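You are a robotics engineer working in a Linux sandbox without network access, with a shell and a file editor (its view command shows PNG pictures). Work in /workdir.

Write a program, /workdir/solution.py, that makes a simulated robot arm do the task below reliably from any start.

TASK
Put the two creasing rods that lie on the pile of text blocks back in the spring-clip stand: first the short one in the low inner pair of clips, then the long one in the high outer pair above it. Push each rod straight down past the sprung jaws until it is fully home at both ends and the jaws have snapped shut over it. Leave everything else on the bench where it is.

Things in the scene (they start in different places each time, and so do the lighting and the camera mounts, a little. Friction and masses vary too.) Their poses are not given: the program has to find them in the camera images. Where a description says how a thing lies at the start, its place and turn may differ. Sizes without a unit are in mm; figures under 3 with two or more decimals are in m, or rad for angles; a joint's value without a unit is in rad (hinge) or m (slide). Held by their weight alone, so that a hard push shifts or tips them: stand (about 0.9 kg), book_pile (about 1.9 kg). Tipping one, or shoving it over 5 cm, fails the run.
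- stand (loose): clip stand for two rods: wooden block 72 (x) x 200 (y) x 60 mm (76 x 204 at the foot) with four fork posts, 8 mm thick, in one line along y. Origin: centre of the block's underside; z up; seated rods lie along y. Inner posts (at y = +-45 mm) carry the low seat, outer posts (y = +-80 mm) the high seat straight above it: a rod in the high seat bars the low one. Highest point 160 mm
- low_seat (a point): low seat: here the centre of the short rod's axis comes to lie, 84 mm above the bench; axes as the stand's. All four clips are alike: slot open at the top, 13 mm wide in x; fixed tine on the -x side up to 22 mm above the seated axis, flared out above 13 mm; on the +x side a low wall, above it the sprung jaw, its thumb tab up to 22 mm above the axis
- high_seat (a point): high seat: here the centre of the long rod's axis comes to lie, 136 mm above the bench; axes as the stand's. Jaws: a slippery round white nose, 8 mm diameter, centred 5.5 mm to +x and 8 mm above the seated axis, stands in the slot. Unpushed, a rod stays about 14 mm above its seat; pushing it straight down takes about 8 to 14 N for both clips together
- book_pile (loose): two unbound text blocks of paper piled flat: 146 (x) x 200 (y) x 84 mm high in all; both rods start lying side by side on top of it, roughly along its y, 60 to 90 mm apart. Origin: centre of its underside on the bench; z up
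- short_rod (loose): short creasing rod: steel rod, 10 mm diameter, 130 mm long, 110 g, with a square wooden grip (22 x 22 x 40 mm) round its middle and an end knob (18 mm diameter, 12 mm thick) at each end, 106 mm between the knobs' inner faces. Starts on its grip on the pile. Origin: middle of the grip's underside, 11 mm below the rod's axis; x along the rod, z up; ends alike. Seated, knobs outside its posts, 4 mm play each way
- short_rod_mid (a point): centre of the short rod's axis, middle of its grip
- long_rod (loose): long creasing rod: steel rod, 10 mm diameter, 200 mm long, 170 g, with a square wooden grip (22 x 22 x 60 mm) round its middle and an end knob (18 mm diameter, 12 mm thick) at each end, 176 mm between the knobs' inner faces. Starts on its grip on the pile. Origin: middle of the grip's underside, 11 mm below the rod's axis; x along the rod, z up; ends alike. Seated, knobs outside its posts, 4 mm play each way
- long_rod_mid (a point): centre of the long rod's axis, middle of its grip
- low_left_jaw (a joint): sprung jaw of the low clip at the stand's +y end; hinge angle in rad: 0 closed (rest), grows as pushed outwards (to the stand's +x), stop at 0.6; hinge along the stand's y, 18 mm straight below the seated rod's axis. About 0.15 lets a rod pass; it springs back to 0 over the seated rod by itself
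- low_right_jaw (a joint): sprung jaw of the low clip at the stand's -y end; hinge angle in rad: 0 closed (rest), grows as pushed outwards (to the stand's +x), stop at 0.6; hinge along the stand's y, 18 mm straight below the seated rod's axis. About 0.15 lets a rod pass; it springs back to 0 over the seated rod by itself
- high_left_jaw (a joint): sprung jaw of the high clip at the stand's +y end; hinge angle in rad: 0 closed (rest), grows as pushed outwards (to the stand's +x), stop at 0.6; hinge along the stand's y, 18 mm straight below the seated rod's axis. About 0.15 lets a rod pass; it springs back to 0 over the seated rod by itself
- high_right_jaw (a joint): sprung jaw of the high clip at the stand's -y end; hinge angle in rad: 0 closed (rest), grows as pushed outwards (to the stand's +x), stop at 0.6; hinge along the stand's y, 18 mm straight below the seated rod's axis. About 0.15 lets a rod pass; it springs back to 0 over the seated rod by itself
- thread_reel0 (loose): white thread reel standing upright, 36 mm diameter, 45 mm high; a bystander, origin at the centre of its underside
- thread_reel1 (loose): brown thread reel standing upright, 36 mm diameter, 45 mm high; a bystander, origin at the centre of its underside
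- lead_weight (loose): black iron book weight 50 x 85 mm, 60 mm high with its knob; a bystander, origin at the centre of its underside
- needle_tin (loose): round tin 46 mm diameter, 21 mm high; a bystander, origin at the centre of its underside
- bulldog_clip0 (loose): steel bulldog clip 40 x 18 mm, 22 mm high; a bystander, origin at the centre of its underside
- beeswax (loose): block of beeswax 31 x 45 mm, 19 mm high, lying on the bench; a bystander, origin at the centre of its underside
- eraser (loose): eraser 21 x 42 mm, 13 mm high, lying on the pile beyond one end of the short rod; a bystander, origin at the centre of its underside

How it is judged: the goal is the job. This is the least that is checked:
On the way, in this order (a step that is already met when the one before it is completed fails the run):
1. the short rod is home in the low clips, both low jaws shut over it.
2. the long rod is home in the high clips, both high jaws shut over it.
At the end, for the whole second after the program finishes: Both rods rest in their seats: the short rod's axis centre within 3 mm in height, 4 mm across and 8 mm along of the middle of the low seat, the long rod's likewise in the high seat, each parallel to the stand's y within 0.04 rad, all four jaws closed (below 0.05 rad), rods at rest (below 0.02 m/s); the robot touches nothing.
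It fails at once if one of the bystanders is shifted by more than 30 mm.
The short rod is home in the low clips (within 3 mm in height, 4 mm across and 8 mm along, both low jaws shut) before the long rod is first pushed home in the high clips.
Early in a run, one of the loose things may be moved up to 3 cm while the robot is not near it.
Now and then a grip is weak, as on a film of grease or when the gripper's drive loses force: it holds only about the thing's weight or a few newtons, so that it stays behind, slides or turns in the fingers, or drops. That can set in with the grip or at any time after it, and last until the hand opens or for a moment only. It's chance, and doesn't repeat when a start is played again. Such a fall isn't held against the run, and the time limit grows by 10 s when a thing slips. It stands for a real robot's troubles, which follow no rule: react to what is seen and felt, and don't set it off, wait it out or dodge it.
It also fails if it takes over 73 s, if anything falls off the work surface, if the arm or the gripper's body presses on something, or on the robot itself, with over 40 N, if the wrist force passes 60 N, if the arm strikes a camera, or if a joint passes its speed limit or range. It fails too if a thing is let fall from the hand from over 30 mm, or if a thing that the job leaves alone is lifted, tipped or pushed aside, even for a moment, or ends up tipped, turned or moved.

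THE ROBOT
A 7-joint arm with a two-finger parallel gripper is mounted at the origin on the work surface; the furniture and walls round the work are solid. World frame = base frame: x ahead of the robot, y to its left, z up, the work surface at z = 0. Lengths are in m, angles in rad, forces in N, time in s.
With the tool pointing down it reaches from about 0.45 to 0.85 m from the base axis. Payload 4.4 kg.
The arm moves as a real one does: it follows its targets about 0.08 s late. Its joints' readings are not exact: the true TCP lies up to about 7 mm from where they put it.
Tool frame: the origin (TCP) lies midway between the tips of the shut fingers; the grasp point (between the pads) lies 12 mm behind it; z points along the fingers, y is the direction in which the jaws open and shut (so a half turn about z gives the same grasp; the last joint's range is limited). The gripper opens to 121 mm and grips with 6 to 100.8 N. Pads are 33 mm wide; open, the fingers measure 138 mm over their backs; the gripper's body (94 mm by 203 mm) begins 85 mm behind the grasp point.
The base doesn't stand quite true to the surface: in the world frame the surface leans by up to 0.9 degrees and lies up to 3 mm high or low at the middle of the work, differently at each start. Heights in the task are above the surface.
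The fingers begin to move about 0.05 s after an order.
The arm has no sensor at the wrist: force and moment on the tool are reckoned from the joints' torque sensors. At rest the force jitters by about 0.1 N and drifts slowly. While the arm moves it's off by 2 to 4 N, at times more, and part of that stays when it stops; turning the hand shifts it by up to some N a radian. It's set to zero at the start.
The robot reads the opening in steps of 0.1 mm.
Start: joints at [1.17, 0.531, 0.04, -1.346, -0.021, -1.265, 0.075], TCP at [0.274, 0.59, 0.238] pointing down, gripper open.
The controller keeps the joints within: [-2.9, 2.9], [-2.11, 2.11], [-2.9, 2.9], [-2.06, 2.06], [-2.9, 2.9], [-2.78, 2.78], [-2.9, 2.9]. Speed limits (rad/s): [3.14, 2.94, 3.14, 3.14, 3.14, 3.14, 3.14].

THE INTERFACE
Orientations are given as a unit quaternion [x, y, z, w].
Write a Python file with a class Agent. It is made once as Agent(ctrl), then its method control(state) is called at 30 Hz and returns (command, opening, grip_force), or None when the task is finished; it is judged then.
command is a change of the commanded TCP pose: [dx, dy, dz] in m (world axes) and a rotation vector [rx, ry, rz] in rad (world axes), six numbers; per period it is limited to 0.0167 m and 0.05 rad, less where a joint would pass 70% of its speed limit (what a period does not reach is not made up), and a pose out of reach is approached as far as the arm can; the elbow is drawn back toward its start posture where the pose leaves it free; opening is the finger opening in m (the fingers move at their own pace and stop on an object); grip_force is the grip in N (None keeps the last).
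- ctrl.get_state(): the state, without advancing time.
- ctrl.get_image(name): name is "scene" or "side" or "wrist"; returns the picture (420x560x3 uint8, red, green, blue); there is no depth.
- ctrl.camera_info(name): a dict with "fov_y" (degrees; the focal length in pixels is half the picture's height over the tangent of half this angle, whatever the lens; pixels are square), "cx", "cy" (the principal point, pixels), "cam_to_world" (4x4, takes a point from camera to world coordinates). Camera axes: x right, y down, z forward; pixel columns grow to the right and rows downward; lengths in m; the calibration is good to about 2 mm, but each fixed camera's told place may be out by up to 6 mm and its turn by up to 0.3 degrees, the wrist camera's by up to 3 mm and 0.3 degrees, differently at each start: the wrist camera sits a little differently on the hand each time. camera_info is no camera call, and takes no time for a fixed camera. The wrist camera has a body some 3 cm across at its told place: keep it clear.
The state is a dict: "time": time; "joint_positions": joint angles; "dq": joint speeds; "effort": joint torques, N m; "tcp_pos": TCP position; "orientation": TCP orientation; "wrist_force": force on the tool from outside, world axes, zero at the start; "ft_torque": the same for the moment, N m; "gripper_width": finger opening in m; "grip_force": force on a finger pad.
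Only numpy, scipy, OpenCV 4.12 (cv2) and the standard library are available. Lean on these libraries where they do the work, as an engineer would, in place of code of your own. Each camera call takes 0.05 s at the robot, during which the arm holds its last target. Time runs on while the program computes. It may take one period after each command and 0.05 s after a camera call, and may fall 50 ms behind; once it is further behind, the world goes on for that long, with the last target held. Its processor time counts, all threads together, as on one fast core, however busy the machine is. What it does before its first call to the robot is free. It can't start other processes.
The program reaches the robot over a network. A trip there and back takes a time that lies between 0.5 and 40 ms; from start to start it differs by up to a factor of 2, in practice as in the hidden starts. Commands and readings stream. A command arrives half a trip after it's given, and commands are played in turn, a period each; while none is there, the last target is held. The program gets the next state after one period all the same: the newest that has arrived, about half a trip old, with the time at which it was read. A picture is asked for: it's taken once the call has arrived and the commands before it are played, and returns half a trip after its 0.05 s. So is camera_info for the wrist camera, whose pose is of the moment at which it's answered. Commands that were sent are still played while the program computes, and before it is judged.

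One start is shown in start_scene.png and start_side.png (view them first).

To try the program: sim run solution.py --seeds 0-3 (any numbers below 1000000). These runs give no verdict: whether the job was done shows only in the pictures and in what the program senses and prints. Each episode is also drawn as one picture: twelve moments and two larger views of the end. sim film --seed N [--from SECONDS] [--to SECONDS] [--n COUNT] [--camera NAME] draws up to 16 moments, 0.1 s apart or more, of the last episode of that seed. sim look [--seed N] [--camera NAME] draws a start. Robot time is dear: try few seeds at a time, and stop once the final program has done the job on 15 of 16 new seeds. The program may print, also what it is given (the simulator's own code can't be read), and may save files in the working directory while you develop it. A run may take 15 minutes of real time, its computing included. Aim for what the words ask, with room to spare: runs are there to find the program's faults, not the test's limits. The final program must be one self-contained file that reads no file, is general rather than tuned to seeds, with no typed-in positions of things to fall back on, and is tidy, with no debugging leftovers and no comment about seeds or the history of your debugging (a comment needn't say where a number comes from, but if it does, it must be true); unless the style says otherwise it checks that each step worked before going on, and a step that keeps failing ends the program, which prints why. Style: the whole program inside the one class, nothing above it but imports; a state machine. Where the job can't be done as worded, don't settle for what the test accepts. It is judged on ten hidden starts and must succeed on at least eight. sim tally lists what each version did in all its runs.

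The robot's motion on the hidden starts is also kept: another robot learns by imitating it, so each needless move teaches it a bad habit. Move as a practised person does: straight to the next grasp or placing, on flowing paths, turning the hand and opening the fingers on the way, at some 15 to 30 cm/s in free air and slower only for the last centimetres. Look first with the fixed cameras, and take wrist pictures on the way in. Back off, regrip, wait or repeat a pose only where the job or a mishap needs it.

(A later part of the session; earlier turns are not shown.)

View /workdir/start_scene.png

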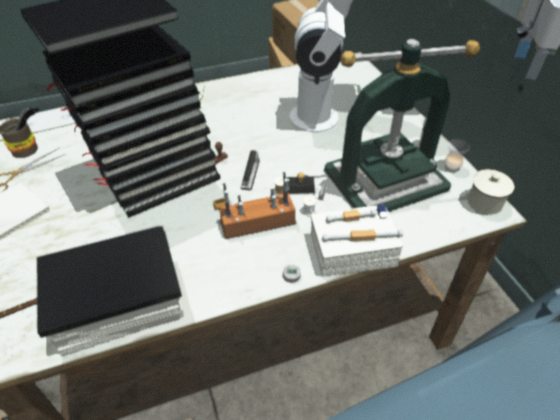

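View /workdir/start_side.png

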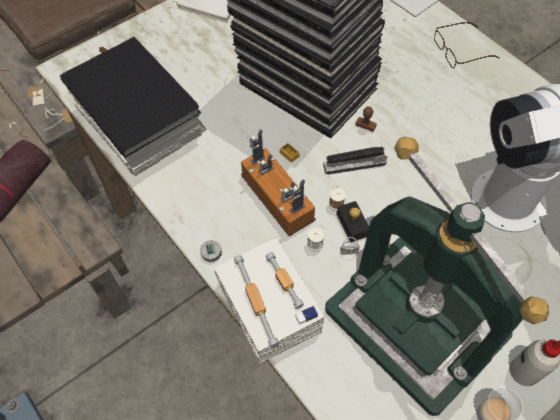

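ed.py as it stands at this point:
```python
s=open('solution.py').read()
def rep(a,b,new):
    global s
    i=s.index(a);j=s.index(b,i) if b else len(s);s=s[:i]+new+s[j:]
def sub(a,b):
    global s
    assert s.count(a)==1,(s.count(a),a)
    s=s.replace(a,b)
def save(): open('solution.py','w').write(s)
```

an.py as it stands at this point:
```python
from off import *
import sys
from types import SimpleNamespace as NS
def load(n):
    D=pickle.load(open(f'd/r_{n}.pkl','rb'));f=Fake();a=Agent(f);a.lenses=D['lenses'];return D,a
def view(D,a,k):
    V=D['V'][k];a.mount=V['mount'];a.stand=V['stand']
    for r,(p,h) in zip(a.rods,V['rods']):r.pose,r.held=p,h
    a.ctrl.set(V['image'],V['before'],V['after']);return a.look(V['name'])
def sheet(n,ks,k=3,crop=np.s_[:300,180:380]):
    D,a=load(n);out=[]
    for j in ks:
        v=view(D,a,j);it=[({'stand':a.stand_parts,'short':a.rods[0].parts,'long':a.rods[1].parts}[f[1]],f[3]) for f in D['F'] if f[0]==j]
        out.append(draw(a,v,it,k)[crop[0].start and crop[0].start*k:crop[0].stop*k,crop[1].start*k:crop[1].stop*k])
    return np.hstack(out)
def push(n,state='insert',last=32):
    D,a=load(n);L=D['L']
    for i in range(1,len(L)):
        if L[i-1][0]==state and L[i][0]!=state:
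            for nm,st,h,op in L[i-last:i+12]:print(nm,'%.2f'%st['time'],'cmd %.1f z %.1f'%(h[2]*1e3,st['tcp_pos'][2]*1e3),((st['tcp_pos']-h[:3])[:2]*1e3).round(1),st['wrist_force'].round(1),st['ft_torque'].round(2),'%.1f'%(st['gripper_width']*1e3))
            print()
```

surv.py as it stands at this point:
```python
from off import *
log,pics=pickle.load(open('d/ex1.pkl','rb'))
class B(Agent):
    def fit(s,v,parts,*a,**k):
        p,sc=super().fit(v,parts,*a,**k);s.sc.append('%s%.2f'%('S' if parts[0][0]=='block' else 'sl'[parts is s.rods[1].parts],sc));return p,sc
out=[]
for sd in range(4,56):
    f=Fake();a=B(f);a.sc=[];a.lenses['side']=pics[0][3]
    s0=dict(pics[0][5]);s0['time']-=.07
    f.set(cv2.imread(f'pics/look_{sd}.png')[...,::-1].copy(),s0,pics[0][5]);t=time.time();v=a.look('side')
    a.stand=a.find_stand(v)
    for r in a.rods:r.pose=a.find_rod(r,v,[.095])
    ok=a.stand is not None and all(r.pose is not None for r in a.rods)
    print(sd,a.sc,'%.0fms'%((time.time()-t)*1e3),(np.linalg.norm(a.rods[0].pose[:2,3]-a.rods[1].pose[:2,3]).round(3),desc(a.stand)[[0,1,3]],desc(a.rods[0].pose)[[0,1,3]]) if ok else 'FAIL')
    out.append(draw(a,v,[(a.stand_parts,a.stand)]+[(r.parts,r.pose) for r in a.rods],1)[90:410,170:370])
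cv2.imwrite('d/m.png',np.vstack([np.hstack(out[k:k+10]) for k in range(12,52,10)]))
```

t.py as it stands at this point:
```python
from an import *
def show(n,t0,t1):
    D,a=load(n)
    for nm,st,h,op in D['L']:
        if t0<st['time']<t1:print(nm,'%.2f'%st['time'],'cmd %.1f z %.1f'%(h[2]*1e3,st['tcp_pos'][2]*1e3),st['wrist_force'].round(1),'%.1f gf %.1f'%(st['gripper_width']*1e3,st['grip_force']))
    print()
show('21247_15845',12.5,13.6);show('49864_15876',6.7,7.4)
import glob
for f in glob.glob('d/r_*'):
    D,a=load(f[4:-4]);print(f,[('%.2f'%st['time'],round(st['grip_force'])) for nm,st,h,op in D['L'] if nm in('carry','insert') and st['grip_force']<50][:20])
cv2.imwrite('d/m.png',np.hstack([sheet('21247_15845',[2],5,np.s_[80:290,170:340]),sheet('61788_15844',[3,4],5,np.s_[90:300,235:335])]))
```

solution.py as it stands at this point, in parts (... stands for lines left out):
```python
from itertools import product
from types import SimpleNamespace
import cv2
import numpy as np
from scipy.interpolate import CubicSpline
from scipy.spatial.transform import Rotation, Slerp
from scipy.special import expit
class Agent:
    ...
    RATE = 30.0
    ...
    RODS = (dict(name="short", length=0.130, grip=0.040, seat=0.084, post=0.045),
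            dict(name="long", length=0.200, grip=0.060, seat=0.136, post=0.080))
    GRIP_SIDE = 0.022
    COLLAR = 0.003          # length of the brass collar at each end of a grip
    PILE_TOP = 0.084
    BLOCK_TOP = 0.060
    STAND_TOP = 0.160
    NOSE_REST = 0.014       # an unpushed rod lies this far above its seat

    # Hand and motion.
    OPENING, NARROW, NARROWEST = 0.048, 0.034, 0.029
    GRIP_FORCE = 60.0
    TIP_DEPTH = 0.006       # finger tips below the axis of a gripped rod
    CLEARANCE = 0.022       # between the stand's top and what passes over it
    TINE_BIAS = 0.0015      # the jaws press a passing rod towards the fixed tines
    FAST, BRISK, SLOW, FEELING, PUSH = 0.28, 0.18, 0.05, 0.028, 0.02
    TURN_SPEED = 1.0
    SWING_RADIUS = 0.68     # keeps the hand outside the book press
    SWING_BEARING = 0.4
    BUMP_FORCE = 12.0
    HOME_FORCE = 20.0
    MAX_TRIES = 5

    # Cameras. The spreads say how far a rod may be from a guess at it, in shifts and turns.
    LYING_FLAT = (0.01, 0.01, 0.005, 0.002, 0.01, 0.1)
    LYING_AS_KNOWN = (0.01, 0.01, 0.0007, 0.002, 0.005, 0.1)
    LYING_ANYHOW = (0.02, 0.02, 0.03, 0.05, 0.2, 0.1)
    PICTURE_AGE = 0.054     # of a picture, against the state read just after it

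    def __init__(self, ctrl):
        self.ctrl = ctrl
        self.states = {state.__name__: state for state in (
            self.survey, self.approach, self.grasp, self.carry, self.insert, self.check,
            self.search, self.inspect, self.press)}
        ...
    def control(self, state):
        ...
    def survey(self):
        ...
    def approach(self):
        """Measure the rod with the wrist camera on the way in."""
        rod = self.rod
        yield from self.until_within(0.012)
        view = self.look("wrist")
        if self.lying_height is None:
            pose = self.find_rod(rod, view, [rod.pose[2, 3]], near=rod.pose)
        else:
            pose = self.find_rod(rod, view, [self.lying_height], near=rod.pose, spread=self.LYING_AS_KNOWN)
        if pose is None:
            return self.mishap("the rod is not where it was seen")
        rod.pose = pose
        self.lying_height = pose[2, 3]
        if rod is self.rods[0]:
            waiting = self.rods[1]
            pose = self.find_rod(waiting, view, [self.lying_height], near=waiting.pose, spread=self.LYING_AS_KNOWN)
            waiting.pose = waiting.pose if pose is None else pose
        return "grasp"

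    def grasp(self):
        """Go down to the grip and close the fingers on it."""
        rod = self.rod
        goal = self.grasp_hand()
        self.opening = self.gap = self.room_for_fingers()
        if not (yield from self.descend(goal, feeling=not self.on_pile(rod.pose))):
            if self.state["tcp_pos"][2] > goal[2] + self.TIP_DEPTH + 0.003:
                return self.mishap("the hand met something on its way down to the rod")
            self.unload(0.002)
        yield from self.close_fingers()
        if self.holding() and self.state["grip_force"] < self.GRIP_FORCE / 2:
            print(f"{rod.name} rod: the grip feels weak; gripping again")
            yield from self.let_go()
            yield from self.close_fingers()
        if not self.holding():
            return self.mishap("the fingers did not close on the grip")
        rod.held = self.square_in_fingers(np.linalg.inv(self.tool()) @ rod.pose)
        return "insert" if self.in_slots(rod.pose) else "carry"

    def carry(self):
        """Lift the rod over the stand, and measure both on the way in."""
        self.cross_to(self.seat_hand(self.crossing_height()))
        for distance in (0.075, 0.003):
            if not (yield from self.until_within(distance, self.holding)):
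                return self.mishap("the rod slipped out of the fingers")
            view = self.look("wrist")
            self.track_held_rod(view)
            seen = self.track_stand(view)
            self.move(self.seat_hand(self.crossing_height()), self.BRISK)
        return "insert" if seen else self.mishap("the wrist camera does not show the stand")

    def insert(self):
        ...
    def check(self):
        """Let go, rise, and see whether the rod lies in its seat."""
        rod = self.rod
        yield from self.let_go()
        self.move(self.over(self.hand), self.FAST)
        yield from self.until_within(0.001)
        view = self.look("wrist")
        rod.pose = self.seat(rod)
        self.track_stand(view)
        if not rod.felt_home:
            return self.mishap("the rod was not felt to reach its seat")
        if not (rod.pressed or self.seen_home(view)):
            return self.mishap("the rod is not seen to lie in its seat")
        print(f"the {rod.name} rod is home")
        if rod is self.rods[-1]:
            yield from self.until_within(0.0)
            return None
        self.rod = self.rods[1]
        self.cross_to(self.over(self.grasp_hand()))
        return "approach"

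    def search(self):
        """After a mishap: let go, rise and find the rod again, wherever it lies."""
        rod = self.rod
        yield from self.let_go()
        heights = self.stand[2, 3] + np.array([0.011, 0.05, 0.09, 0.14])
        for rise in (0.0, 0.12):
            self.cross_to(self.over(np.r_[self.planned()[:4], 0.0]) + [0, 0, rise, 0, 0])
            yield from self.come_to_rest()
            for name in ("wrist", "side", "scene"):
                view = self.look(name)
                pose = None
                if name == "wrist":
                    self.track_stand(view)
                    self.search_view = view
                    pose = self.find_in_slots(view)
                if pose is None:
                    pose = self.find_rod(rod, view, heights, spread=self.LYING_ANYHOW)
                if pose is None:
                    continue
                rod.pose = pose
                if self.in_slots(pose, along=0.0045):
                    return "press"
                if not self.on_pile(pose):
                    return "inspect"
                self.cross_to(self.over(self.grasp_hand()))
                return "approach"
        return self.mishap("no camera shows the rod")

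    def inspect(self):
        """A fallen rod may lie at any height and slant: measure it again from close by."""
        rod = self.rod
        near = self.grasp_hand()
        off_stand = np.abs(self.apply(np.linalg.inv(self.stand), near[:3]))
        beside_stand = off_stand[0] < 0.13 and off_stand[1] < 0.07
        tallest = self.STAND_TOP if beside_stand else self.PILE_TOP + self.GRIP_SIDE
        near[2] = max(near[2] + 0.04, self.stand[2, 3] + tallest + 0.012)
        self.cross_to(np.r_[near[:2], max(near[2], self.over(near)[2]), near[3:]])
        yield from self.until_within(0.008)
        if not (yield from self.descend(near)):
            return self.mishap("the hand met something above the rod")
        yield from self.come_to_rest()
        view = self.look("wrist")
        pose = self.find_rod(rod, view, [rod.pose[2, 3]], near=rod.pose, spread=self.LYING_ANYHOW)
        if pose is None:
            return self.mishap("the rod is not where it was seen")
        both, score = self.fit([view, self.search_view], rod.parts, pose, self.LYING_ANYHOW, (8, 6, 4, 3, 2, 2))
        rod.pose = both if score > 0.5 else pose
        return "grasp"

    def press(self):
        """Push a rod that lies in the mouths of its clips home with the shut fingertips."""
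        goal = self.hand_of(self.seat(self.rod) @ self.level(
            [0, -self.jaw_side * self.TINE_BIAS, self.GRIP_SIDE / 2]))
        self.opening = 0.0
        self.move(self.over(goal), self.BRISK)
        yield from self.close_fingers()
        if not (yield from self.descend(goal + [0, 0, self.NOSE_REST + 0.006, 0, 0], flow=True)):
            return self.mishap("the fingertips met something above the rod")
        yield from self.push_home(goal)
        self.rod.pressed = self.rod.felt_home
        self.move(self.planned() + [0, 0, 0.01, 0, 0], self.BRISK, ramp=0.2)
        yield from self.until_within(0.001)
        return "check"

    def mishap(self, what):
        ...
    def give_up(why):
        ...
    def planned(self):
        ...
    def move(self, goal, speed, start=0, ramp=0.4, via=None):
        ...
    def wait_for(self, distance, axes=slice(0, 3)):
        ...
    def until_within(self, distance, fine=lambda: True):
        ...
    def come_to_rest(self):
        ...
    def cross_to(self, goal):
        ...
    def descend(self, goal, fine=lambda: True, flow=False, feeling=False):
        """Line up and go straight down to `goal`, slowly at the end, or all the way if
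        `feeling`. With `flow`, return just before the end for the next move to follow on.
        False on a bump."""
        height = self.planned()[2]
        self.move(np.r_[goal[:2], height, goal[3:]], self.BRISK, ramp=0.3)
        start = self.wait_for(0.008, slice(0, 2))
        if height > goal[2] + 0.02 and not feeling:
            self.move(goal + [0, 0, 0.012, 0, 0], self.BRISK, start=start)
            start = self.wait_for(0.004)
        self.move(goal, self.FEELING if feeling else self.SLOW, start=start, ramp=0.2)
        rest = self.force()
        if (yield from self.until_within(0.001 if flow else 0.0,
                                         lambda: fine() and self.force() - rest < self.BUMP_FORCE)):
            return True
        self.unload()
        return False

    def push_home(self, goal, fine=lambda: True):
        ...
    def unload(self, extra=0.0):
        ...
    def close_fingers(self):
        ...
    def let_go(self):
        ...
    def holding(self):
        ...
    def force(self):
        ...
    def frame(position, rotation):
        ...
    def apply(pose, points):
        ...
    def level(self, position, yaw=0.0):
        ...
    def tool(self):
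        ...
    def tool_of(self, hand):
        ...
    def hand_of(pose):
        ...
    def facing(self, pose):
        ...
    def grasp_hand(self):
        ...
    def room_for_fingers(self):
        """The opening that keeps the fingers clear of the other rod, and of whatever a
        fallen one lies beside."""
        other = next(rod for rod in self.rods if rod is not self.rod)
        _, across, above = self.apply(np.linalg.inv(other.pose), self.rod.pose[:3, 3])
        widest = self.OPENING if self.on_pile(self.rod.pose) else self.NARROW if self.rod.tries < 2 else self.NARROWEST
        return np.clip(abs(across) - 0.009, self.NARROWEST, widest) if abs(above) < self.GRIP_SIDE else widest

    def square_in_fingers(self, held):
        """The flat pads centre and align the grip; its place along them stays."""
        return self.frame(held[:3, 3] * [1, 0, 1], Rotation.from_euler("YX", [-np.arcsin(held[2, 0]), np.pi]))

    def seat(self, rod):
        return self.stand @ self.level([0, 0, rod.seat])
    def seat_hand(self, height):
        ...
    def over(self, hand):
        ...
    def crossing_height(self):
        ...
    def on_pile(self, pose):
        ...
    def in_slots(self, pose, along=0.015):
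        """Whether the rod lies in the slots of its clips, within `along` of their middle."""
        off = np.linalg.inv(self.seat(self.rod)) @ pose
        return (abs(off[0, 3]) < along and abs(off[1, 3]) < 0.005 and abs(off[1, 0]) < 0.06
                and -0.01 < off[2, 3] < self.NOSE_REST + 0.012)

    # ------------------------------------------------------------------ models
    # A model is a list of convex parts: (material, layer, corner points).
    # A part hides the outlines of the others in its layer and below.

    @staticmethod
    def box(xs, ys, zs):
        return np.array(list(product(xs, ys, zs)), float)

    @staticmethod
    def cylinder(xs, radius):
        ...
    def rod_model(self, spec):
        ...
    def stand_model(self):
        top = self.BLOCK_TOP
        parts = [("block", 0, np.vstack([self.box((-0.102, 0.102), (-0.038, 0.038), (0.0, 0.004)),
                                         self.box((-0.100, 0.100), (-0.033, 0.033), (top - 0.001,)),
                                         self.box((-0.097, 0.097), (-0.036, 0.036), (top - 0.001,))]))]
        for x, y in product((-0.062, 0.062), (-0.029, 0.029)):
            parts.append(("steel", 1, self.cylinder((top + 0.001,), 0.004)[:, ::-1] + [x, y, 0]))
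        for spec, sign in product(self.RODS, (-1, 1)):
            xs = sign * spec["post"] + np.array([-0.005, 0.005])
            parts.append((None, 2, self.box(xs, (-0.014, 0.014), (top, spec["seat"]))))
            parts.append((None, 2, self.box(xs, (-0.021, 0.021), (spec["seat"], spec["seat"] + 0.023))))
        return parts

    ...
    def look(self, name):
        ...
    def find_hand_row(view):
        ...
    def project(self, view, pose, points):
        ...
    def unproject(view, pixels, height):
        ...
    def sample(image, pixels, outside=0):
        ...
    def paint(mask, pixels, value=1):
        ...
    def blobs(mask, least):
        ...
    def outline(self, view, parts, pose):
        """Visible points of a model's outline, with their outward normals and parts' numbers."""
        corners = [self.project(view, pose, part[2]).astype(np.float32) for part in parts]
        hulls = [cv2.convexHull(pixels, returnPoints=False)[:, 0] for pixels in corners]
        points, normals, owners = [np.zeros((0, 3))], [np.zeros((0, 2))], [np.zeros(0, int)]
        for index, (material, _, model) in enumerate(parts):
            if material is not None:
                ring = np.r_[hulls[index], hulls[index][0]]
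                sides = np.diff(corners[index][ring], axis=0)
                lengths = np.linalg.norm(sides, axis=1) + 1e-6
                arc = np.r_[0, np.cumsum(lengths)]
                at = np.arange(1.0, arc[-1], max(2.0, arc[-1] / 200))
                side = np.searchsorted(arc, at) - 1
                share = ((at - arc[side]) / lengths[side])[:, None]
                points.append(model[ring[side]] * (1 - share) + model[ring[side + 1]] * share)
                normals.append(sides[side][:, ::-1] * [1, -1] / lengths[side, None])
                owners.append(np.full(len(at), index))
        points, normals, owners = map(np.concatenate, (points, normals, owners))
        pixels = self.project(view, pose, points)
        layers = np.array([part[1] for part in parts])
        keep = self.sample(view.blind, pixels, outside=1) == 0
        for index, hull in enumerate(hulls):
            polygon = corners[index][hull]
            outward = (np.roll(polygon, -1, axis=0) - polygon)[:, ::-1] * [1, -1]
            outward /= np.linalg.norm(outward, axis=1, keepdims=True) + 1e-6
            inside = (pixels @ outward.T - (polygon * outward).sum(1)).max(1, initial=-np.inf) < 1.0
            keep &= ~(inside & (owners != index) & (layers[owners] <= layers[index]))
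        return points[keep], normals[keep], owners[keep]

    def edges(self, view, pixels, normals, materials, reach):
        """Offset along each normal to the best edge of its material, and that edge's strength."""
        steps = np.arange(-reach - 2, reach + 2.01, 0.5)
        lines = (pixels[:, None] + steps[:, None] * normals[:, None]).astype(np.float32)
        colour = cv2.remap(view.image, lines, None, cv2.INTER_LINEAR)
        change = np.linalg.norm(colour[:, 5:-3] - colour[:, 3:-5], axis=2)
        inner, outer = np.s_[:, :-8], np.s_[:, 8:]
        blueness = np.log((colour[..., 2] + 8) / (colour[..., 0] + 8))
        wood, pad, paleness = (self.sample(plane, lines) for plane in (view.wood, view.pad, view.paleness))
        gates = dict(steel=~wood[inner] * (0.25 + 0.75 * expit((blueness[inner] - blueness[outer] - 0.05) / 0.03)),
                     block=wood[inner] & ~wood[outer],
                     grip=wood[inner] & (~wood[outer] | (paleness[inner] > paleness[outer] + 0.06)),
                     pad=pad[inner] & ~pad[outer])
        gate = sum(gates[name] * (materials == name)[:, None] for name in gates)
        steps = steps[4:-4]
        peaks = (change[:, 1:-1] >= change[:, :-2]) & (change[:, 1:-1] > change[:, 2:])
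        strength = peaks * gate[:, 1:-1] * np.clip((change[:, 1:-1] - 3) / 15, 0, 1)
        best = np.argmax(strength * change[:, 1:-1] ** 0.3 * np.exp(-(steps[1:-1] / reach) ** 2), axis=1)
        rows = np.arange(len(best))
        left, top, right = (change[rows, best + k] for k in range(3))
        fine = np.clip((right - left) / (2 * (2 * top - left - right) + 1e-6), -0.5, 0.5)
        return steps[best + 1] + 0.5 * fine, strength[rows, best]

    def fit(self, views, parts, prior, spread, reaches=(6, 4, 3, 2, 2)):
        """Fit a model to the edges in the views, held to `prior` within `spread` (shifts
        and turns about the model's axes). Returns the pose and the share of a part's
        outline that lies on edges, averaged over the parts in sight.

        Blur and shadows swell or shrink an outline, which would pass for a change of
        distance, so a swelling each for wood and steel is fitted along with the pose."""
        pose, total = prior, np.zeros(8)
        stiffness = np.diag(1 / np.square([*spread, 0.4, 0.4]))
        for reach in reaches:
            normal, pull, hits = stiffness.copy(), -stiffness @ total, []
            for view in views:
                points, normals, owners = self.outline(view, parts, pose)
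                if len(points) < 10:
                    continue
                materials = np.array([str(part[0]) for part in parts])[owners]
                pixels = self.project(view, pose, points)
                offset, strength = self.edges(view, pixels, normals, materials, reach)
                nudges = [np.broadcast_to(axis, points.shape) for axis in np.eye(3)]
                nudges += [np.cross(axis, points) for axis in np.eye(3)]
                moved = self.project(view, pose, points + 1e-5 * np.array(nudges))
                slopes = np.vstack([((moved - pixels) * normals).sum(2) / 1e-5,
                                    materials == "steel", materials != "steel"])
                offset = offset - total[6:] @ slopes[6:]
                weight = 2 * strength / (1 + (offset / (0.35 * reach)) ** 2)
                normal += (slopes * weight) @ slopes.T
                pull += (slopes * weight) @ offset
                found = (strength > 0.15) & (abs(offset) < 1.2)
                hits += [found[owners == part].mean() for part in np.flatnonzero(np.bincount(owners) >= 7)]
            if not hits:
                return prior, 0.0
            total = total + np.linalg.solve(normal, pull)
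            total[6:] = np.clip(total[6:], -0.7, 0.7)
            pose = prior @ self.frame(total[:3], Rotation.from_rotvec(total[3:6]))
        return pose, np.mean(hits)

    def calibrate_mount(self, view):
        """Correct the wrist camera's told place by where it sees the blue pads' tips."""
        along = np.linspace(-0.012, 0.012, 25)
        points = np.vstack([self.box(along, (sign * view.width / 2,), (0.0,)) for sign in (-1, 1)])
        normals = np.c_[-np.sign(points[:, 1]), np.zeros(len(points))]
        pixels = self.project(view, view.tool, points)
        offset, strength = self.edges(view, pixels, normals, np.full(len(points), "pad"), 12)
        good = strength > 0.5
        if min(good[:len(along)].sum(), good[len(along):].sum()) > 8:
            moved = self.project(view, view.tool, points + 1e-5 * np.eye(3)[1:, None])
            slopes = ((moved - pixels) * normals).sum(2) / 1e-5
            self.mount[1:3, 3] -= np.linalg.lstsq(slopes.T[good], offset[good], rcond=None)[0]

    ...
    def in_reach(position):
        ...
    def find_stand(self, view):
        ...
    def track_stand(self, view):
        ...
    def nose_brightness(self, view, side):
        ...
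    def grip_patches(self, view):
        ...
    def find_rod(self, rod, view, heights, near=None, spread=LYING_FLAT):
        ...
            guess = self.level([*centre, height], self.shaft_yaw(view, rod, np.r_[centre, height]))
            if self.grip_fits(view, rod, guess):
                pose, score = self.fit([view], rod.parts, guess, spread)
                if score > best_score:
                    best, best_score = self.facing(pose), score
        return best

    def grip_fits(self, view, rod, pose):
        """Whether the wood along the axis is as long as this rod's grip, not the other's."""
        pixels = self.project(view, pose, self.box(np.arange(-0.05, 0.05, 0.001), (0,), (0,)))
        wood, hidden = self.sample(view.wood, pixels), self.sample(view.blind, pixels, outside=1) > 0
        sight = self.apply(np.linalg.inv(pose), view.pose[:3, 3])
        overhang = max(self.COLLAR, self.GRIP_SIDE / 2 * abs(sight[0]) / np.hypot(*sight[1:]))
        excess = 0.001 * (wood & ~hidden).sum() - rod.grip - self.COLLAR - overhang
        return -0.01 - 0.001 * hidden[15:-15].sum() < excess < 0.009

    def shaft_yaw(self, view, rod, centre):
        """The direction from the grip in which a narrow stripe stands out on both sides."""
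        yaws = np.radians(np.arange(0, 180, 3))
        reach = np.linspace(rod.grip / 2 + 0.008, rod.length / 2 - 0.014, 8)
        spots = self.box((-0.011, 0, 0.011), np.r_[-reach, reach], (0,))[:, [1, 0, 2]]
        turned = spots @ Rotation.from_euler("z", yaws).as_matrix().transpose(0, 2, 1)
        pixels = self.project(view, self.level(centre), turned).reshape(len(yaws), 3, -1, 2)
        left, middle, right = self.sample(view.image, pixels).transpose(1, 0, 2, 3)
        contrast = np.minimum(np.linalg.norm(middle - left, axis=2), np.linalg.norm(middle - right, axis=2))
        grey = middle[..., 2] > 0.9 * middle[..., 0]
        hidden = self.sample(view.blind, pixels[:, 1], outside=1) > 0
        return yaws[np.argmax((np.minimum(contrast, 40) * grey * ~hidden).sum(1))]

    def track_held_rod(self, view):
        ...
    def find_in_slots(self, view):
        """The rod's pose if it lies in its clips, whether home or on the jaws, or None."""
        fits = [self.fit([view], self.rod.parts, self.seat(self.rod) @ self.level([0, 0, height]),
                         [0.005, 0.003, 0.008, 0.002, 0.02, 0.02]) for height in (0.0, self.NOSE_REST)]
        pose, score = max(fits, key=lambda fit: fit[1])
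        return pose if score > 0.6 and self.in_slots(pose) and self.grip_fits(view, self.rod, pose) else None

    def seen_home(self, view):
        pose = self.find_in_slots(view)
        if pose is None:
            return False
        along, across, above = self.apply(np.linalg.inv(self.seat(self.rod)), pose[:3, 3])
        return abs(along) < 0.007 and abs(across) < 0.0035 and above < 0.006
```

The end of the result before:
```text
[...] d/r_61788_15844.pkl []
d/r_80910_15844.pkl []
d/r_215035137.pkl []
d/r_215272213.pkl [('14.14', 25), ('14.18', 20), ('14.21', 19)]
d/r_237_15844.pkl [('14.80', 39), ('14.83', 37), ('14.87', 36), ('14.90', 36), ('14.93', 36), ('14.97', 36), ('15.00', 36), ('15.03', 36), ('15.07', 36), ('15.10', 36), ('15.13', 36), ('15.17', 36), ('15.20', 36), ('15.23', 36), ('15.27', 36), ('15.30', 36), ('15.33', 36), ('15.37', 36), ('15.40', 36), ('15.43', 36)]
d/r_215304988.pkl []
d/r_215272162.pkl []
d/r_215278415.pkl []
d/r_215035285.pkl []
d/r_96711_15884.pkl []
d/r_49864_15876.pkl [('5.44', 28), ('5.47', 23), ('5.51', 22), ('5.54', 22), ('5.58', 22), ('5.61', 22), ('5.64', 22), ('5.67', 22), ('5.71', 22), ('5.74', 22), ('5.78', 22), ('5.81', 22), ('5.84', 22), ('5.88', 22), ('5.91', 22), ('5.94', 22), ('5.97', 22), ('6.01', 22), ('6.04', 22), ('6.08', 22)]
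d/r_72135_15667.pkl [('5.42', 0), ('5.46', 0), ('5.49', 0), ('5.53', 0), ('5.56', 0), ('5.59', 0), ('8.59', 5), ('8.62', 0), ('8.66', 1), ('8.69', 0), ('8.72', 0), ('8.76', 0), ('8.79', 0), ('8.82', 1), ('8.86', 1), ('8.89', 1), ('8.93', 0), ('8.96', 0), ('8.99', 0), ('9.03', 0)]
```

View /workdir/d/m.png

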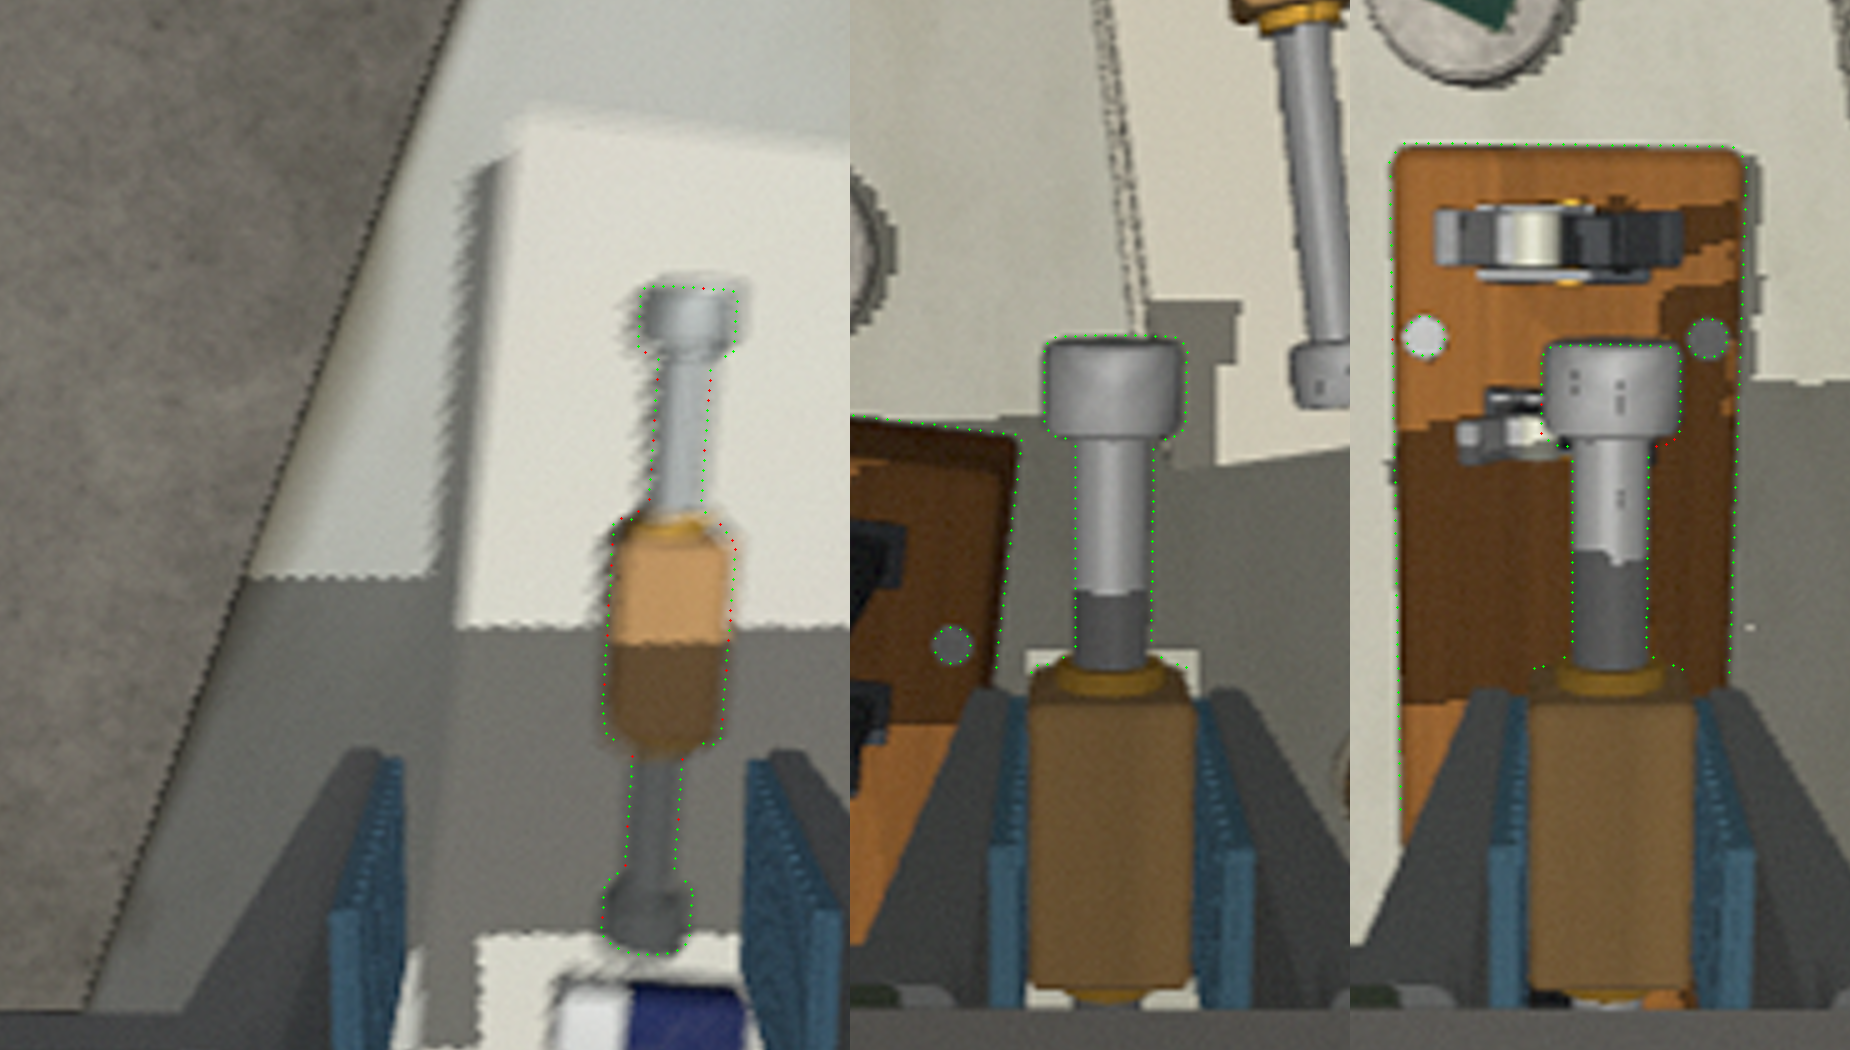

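```bash
cd /workdir; python3 - <<'E'
from ed import *
sub('''        layers = np.array([part[1] for part in parts])
''','''        eye = self.apply(np.linalg.inv(pose), view.pose[:3, 3])[0]
        ranks = np.array([layer - max(model[:, 0].min() - eye, eye - model[:, 0].max(), 0)
                          for _, layer, model in parts]) 
'''.replace(') \n',')\n'))
sub('keep &= ~(inside & (owners != index) & (layers[owners] <= layers[index]))','keep &= ~(inside & (ranks[owners] < ranks[index]))')
sub('# A part hides the outlines of the others in its layer and below.','# A part hides those of lower layers, and those of its own that lie behind it along x.')
sub('''        change = np.linalg.norm(colour[:, 5:-3] - colour[:, 3:-5], axis=2)
''','''        change = np.linalg.norm((colour[:, 5:-3] - colour[:, 3:-5]) @ self.CONTRAST, axis=2)
''')
sub('''    PICTURE_AGE =''','''    CONTRAST = np.array([[0.4, 1.5], [0.4, 0.0], [0.4, -1.5]])     # brightness, and red against blue
    PICTURE_AGE =''')
save()
E
cat > ev.py <<'E'
from an import *
import glob
from multiprocessing import Pool
def one(arg):
    f,cfg=arg
    D,a=load(f[4:-4]);exec(cfg);L=D['L'];o=[]
    sts=[V['st'] for V in D['V']]
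    if sts[2:6]!=['approach','carry','carry','check']:return []
    gr=[L[i][1]['tcp_pos'][2] for i in range(1,len(L)) if L[i-1][0]=='grasp' and L[i][0]=='carry']
    view(D,a,1)
    for j,b in enumerate((2,6)):
        if sts[b:b+4]!=['approach','carry','carry','check']:break
        r=a.rod=a.rods[j];a.jaw_side=1
        v=view(D,a,b);p=a.find_rod(r,v,[.095],near=r.pose);h=[p[2,3]-gr[j]]
        for k in (b+1,b+2):
            v=view(D,a,k);r.held[2,3]=-.006;a.track_held_rod(v);h.append(-r.held[2,3])
        a.track_stand(v);zs=a.stand[2,3]
        v=view(D,a,b+3);r.held=None;r.pose=a.seat(r);a.track_stand(v)
        fits=[a.fit([v],r.parts,a.seat(r)@a.level([0,0,z]),[.005,.003,.008,.002,.02,.02],(8,6,4,3,2,2)) for z in (0,.007,.014)]
        stop=[L[i][1]['tcp_pos'][2] for i in range(1,len(L)) if L[i-1][0]=='insert' and L[i][0]=='check'][j]
        o.append([j,*(np.array([h[0]-h[2],h[1]-h[2],stop+h[2]-r.seat-zs,a.stand[2,3]-zs]+[(np.linalg.inv(a.seat(r))@p)[2,3] for p,s in fits])*1e3),fits[0][1]])
    return o
if __name__=='__main__':
  fs=[f for f in sorted(glob.glob('d/r_*')) if '72135' not in f]
  for cfg in sys.argv[1:]:
    o=np.array(sum(Pool(4).map(one,[(f,cfg) for f in fs]),[]));print(cfg,'| pile-held, held1-held2, pushed, standz, off0, off7, off14')
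    for j in (0,1):m=o[o[:,0]==j,1:];print(len(m),m.mean(0).round(1),m.std(0).round(1),m[:,-1].min().round(2))
E
export OMP_NUM_THREADS=1; python3 ev.py "a.CONTRAST=np.eye(3)" "pass" "a.CONTRAST=np.array([[.25,2],[.25,0],[.25,-2]])" 
```

```text
a.CONTRAST=np.eye(3) | pile-held, held1-held2, pushed, standz, off0, off7, off14
13 [-0.9  1.   1.3  2.  -0.7  0.5  9.5  0.8] [3.3 3.5 2.4 1.2 1.6 1.7 8.3 0. ] 0.72
11 [ 0.8 -0.3  1.   0.9  1.   1.3  1.9  0.8] [2.6 1.  1.8 1.  1.  1.  1.1 0. ] 0.69
pass | pile-held, held1-held2, pushed, standz, off0, off7, off14
13 [-1.8  0.1  2.9  2.1 -0.   1.5  8.5  0.8] [2.2 1.8 1.7 1.  1.6 1.7 6.7 0. ] 0.73
11 [ 0.9 -0.2  1.5  1.   1.1  1.4  1.7  0.7] [2.1 0.4 1.2 1.  0.8 0.7 0.6 0. ] 0.67
a.CONTRAST=np.array([[.25,2],[.25,0],[.25,-2]]) | pile-held, held1-held2, pushed, standz, off0, off7, off14
13 [-1.7 -0.1  3.3  2.   0.4  1.9  8.3  0.8] [2.5 1.9 1.6 1.  1.  1.5 6.8 0. ] 0.7
11 [ 1.3 -0.   1.6  1.   1.2  1.5  1.7  0.7] [2.  0.3 1.2 1.  0.8 0.7 0.6 0. ] 0.7
```

```bash
cd /workdir; export OMP_NUM_THREADS=1; python3 - <<'E'
from ed import *
sub('keep &= ~(inside & (ranks[owners] < ranks[index]))','keep &= ~(inside & (owners != index) & ((ranks[owners] < ranks[index]) | (materials[owners] == materials[index])))')
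sub('''        eye = self''','''        materials = np.array([str(part[0]) for part in parts])
        eye = self''')
sub('[[0.4, 1.5], [0.4, 0.0], [0.4, -1.5]]','[[0.35, 1.7], [0.35, 0.0], [0.35, -1.7]]')
save()
E
cat > t.py <<'E'
from an import *
import glob
res=[]
for f in glob.glob('d/r_*'):
    D,a=load(f[4:-4]);view(D,a,1)
    for k,V in enumerate(D['V']):
        if V['name']=='wrist' and V['st'] in('check','search') :
            v=view(D,a,k);a.jaw_side=1
            if not a.track_stand(v):continue
            if abs(v.tool[:2,3]-a.stand[:2,3]).max()>.02:continue
            row=[]
            for p in a.stand_parts[1:5]:
                q,s=a.fit([v],[p],a.stand,[.003,.003,1e-5,1e-5,1e-5,1e-5],(3,2,2));row+=list((np.linalg.inv(a.stand)@q)[:2,3]*1e3) if s>.8 else [np.nan]*2
            pts,n,o=a.outline(v,a.stand_parts,a.stand);px=a.project(v,a.stand,pts);off,s=a.edges(v,px,n,np.array([str(p[0]) for p in a.stand_parts])[o],2)
            g=(o==0)&(s>.5);row+=[np.median(off[g&(n[:,0]>.9)]),np.median(off[g&(n[:,0]<-.9)]),np.median(off[g&(n[:,1]<-.9)])]
            res.append(row)
print(np.nanmean(res,0).round(2),np.nanstd(res,0).round(2),sep='\n')
E
python3 t.py 2>/dev/null; python3 ev.py pass
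```

```text
[-0.08 -0.02 -0.07 -0.17 -0.12 -0.06 -0.11 -0.08 -0.64 -0.64 -0.5 ]
[0.1  0.08 0.   0.   0.12 0.08 0.16 0.09 0.09 0.08 0.16]
pass | pile-held, held1-held2, pushed, standz, off0, off7, off14
13 [-2.  -0.4  2.7  2.1 -0.7 -0.4  3.6  0.9] [2.2 2.  1.8 1.  0.9 0.9 5.7 0. ] 0.85
11 [ 0.5 -0.1  1.5  1.   0.4  0.6  0.9  0.9] [2.  0.5 1.2 1.  0.7 0.8 0.9 0.1] 0.77
```

```bash
cd /workdir; export OMP_NUM_THREADS=1; python3 - <<'E'
from ed import *
sub('''self.box((-0.100, 0.100), (-0.033, 0.033), (top - 0.001,)),
                                         self.box((-0.097, 0.097), (-0.036, 0.036), (top - 0.001,))''','''self.box((-0.0995, 0.0995), (-0.033, 0.033), (top - 0.001,)),
                                         self.box((-0.097, 0.097), (-0.0355, 0.0355), (top - 0.001,))''')
sub('(sign * view.width / 2,), (0.0,))','(sign * view.width / 2,), (-self.PAD_SETBACK,))')
sub('''    CLEARANCE =''','''    PAD_SETBACK = 0.002     # from the finger tips to the ends of the pads
    CLEARANCE =''')
sub('TIP_DEPTH = 0.006 ','TIP_DEPTH = 0.0065')
sub('''        yield from self.until_within(0.012)
''','''        yield from self.until_within(self.NEARLY_THERE)
''')
sub('''        yield from self.until_within(0.001)
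        view''','''        yield from self.until_within(self.NEARLY_THERE)
        view''')
sub('''    PICTURE_AGE =''','''    NEARLY_THERE = 0.001    # this close to its goal the hand is slow enough for a sharp picture
    PICTURE_AGE =''')
sub('''        for distance in (0.075, 0.003):
''','''        first_sight = [] if self.jaw_side else [0.075]
        for distance in first_sight + [self.NEARLY_THERE]:
''')
sub('start = self.wait_for(0.004)','start = self.wait_for(0.009)')
rep('    def search(self','    def inspect','''    def search(self):
        """After a mishap: let go, rise and find the rod again, wherever it lies."""
        rod = self.rod
        yield from self.let_go()
        lookout = self.over(np.r_[self.planned()[:4], 0.0])
        for _ in range(3):
            self.cross_to(lookout)
            yield from self.until_within(0.03)
            self.opening = self.OPENING
            yield from self.come_to_rest()
            view = self.search_view = self.look("wrist")
            self.track_stand(view)
            pose = self.find_in_slots(view)
            if pose is None:
                pose = self.find_stray(view)
            if pose is not None:
                break
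            lookout = self.next_lookout(lookout)
        else:
            return self.give_up(f"the {rod.name} rod is nowhere to be seen")
        rod.pose = pose
        if self.in_slots(pose, along=0.0045):
            return "press"
        if not self.on_pile(pose):
            return "inspect"
        self.cross_to(self.over(self.grasp_hand()))
        return "approach"

''')
sub('''    def grip_fits(self''','''    def find_stray(self, view):
        """The pose of a rod that may lie anywhere from the bench up to the stand's top, or None."""
        heights = self.stand[2, 3] + np.array([0.011, 0.05, 0.093, 0.14])
        return self.find_rod(self.rod, view, heights, spread=self.LYING_ANYHOW)

    def next_lookout(self, lookout):
        """A hand pose over where a fixed camera sees the rod, or else one with a wider view."""
        for name in ("side", "scene"):
            pose = self.find_stray(self.look(name))
            if pose is not None and np.linalg.norm(pose[:2, 3] - lookout[:2]) > 0.02:
                return np.r_[pose[:2, 3], lookout[2] + 0.03, self.hand_of(pose)[3], 0.0]
        return lookout + [0, 0, 0.08, 0, 0]

    def grip_fits(self''')
rep('        pixels = self.project(view, pose, self.box(np.arange(-0.05','    def shaft_yaw','''        along = np.arange(-rod.length / 2, rod.length / 2, 0.001)
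        pixels = self.project(view, pose, self.box(along, (0,), (0,)))
        hidden = self.sample(view.blind, pixels, outside=1) > 0
        wood = self.sample(view.wood, pixels) & ~hidden
        sight = self.apply(np.linalg.inv(pose), view.pose[:3, 3])
        overhang = max(self.COLLAR, self.GRIP_SIDE / 2 * abs(sight[0]) / np.hypot(*sight[1:]))
        middle = abs(along) < rod.grip / 2 + 0.02
        excess = 0.001 * wood[middle].sum() - rod.grip - self.COLLAR - overhang
        return -0.01 - 0.001 * hidden[middle].sum() < excess < 0.009 and wood[~middle].mean() < 0.35

''')
rep('        fits = [self.fit([view], self.rod.parts, self.seat','    def seen_home','''        pose = self.seat(self.rod) @ self.level([0, 0, self.NOSE_REST / 2])
        pose, score = self.fit([view], self.rod.parts, pose, [0.005, 0.003, 0.012, 0.002, 0.02, 0.02],
                               (8, 6, 4, 3, 2, 2))
        return pose if score > 0.65 and self.in_slots(pose) and self.grip_fits(view, self.rod, pose) else None

''')
sub('above < 0.006','above < 0.0045')
rep('        _, across, above = self.apply(np.linalg.inv(other','    def square_in','''        along, across, above = np.abs(self.apply(np.linalg.inv(other.pose), self.rod.pose[:3, 3]))
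        widest = self.OPENING if self.on_pile(self.rod.pose) else self.NARROW if self.rod.tries < 2 else self.NARROWEST
        beside = along < other.length / 2 + 0.02 and above < self.GRIP_SIDE
        return np.clip(across - 0.009, self.NARROWEST, widest) if beside else widest

''')
sub('''        """Line up and go straight down''','''        """Line up and go straight down''')
sub('''        if (yield from self.until_within(0.001 if flow else 0.0,
                                         lambda: fine() and self.force() - rest < self.BUMP_FORCE)):
            return True
''','''        if (yield from self.until_within(0.0015 if flow else 0.0,
                                         lambda: fine() and self.force() - rest < self.BUMP_FORCE)):
            return True
''')
sub('''        yield from self.close_fingers()
        if self.holding() and self.state''','''        yield from self.close_fingers()
        if self.holding() and self.state''')
save()
E
python3 ev.py pass; python3 surv.py | cut -d'(' -f1 | paste - - ;  cat > t.py <<'E'
from an import *
for n,k,j in [('72135_15667',6,0),('72135_15667',11,1),('21247_15845',7,1),('21247_15845',9,1),('21247_15845',12,1),('237_15844',10,1)]:
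    D,a=load(n);view(D,a,1);v=view(D,a,k);a.rod=a.rods[j];a.jaw_side=1;a.track_stand(v);p=a.find_in_slots(v)
    print(n,k,None if p is None else desc(np.linalg.inv(a.seat(a.rod))@p),desc(a.find_stray(v)))
E
python3 t.py
```

```text
pass | pile-held, held1-held2, pushed, standz, off0, off7, off14
13 [-2.  -0.4  2.   1.6 -0.9 -0.6  4.3  0.9] [2.2 2.  1.8 1.  1.  1.  6.2 0. ] 0.85
11 [ 0.5 -0.1  0.8  0.5  0.2  0.4  1.2  0.9] [2.  0.5 1.2 1.  0.7 0.7 1.8 0.1] 0.77
4 ['S0.86', 's0.20', 's0.94', 'l0.96'] 66ms 	5 ['S0.90', 's0.36', 's0.98', 's0.24', 'l0.38', 'l0.94'] 79ms 
6 ['S0.86', 's0.21', 's1.00', 'l0.99', 'l0.44'] 60ms 	7 ['S0.92', 's0.39', 's0.90', 'l0.87'] 61ms 
8 ['S0.91', 's0.93', 's0.47', 's0.39', 'l0.93'] 57ms 	9 ['S0.85', 's0.94', 's0.24', 's0.36', 's0.27', 'l0.96', 'l0.50', 'l0.39'] 88ms 
10 ['S0.73', 's0.20', 's0.90', 'l0.43', 'l0.93'] 63ms 	11 ['S0.89', 's0.93', 'l0.89'] 41ms 
12 ['S0.88', 's0.93', 'l0.93'] 45ms 	13 ['S0.90', 's0.88', 's0.24', 'l0.92'] 49ms 
14 ['S0.85', 's0.34', 's0.85', 'l0.92'] 51ms 	15 ['S0.90', 's0.31', 's0.92', 's0.12', 's0.21', 'l0.95'] 67ms 
16 ['S0.92', 's0.23', 's0.95', 's0.31', 'l0.97', 'l0.50'] 66ms 	17 ['S0.92', 's0.90', 's0.29', 's0.39', 's0.42', 'l0.96', 'l0.22'] 77ms 
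18 ['S0.85', 's0.89', 's0.27', 'l0.90', 'l0.48'] 59ms 	19 ['S0.88', 's0.74', 'l0.97'] 40ms 
20 ['S0.83', 's0.33', 's0.96', 's0.38', 'l0.31', 'l0.94'] 69ms 	21 ['S0.92', 's0.23', 's0.96', 's0.37', 'l0.98', 'l0.47'] 67ms 
22 ['S0.57', 's0.27', 's0.89', 'l0.87'] 54ms 	23 ['S0.87', 's0.33', 's1.00', 'l0.98'] 52ms 
24 ['S0.92', 's0.98', 's0.26', 's0.19', 'l0.98', 'l0.27'] 67ms 	25 ['S0.85', 's0.34', 's0.94', 'l0.86'] 54ms 
26 ['S0.87', 's0.87', 'l0.87'] 45ms 	27 ['S0.92', 's0.91', 's0.54', 'l0.88'] 57ms 
28 ['S0.86', 's0.24', 's0.98', 'l0.94', 'l0.41'] 64ms 	29 ['S0.70', 's0.32', 's0.96', 'l0.97'] 73ms 
30 ['S0.91', 's0.22', 's0.99', 'l0.97'] 68ms 	31 ['S0.94', 's0.92', 's0.27', 'l0.98'] 62ms 
32 ['S0.89', 's0.79', 's0.23', 's0.22', 'l0.74'] 70ms 	33 ['S0.53', 's0.93', 's0.36', 'l0.95'] 59ms 
34 ['S0.93', 's0.97', 's0.24', 's0.45', 'l0.98', 'l0.47'] 79ms 	35 ['S0.93', 's0.16', 's0.91', 's0.30', 'l0.88', 'l0.53'] 69ms 
36 ['S0.84', 's0.32', 's0.93', 's0.42', 'l0.95', 'l0.35'] 92ms 	37 ['S0.88', 's0.92', 's0.40', 'l0.93'] 55ms 
38 ['S0.92', 's0.20', 's0.95', 's0.36', 'l0.47', 'l0.94', 'l0.45'] 70ms 	39 ['S0.77', 's0.19', 's0.96', 'l0.93'] 51ms 
40 ['S0.86', 's0.17', 's0.41', 's0.97', 'l0.90'] 56ms 	41 ['S0.91', 's0.16', 's0.93', 'l0.92'] 66ms 
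42 ['S0.90', 's0.29', 's1.00', 'l0.99'] 91ms 	43 ['S0.93', 's0.96', 'l0.40', 'l0.93'] 85ms 
44 ['S0.88', 's0.81', 'l0.87', 'l0.28'] 101ms 	45 ['S0.85', 's0.30', 's1.00', 'l1.00', 'l0.40'] 111ms 
46 ['S0.74', 's0.42', 's0.90', 'l0.89'] 94ms 	47 ['S0.91', 's0.95', 's0.43', 'l0.89', 'l0.44'] 103ms 
48 ['S0.89', 's0.28', 's0.96', 'l0.99'] 62ms 	49 ['S0.83', 's0.79', 's0.19', 'l0.92'] 47ms 
50 ['S0.91', 's0.98', 'l0.98'] 43ms 	51 ['S0.81', 's0.11', 's0.94', 'l0.91'] 48ms 
52 ['S0.92', 's0.98', 's0.19', 'l0.99'] 46ms 	53 ['S0.88', 's0.92', 's0.55', 's0.41', 'l0.40', 'l0.94'] 62ms 
54 ['S0.86', 's0.95', 's0.29', 'l0.87', 'l0.52', 'l0.51'] 62ms 	55 ['S0.84', 's0.93', 's0.42', 'l0.95'] 50ms 
72135_15667 6 [-0.   -1.7  12.39  0.07  0.19 -0.01] [ 488.09 -416.72   99.63 -100.02    0.26   -0.01]
72135_15667 11 [-1.43  0.12  3.27 -1.37 -2.12 -0.  ] [ 490.93 -416.12  144.02 -102.78   -5.67    1.96]
21247_15845 7 None [ 520.07 -194.58   97.28  -78.4     0.22    1.2 ]
21247_15845 9 None None
21247_15845 12 None [ 519.89 -194.97   97.24  -78.44   -0.5    -0.1 ]
237_15844 10 [-0.04 -0.72  1.51  0.19 -0.52 -0.01] [ 599.11 -155.61  140.02  -86.59   -1.19   -0.65]
```

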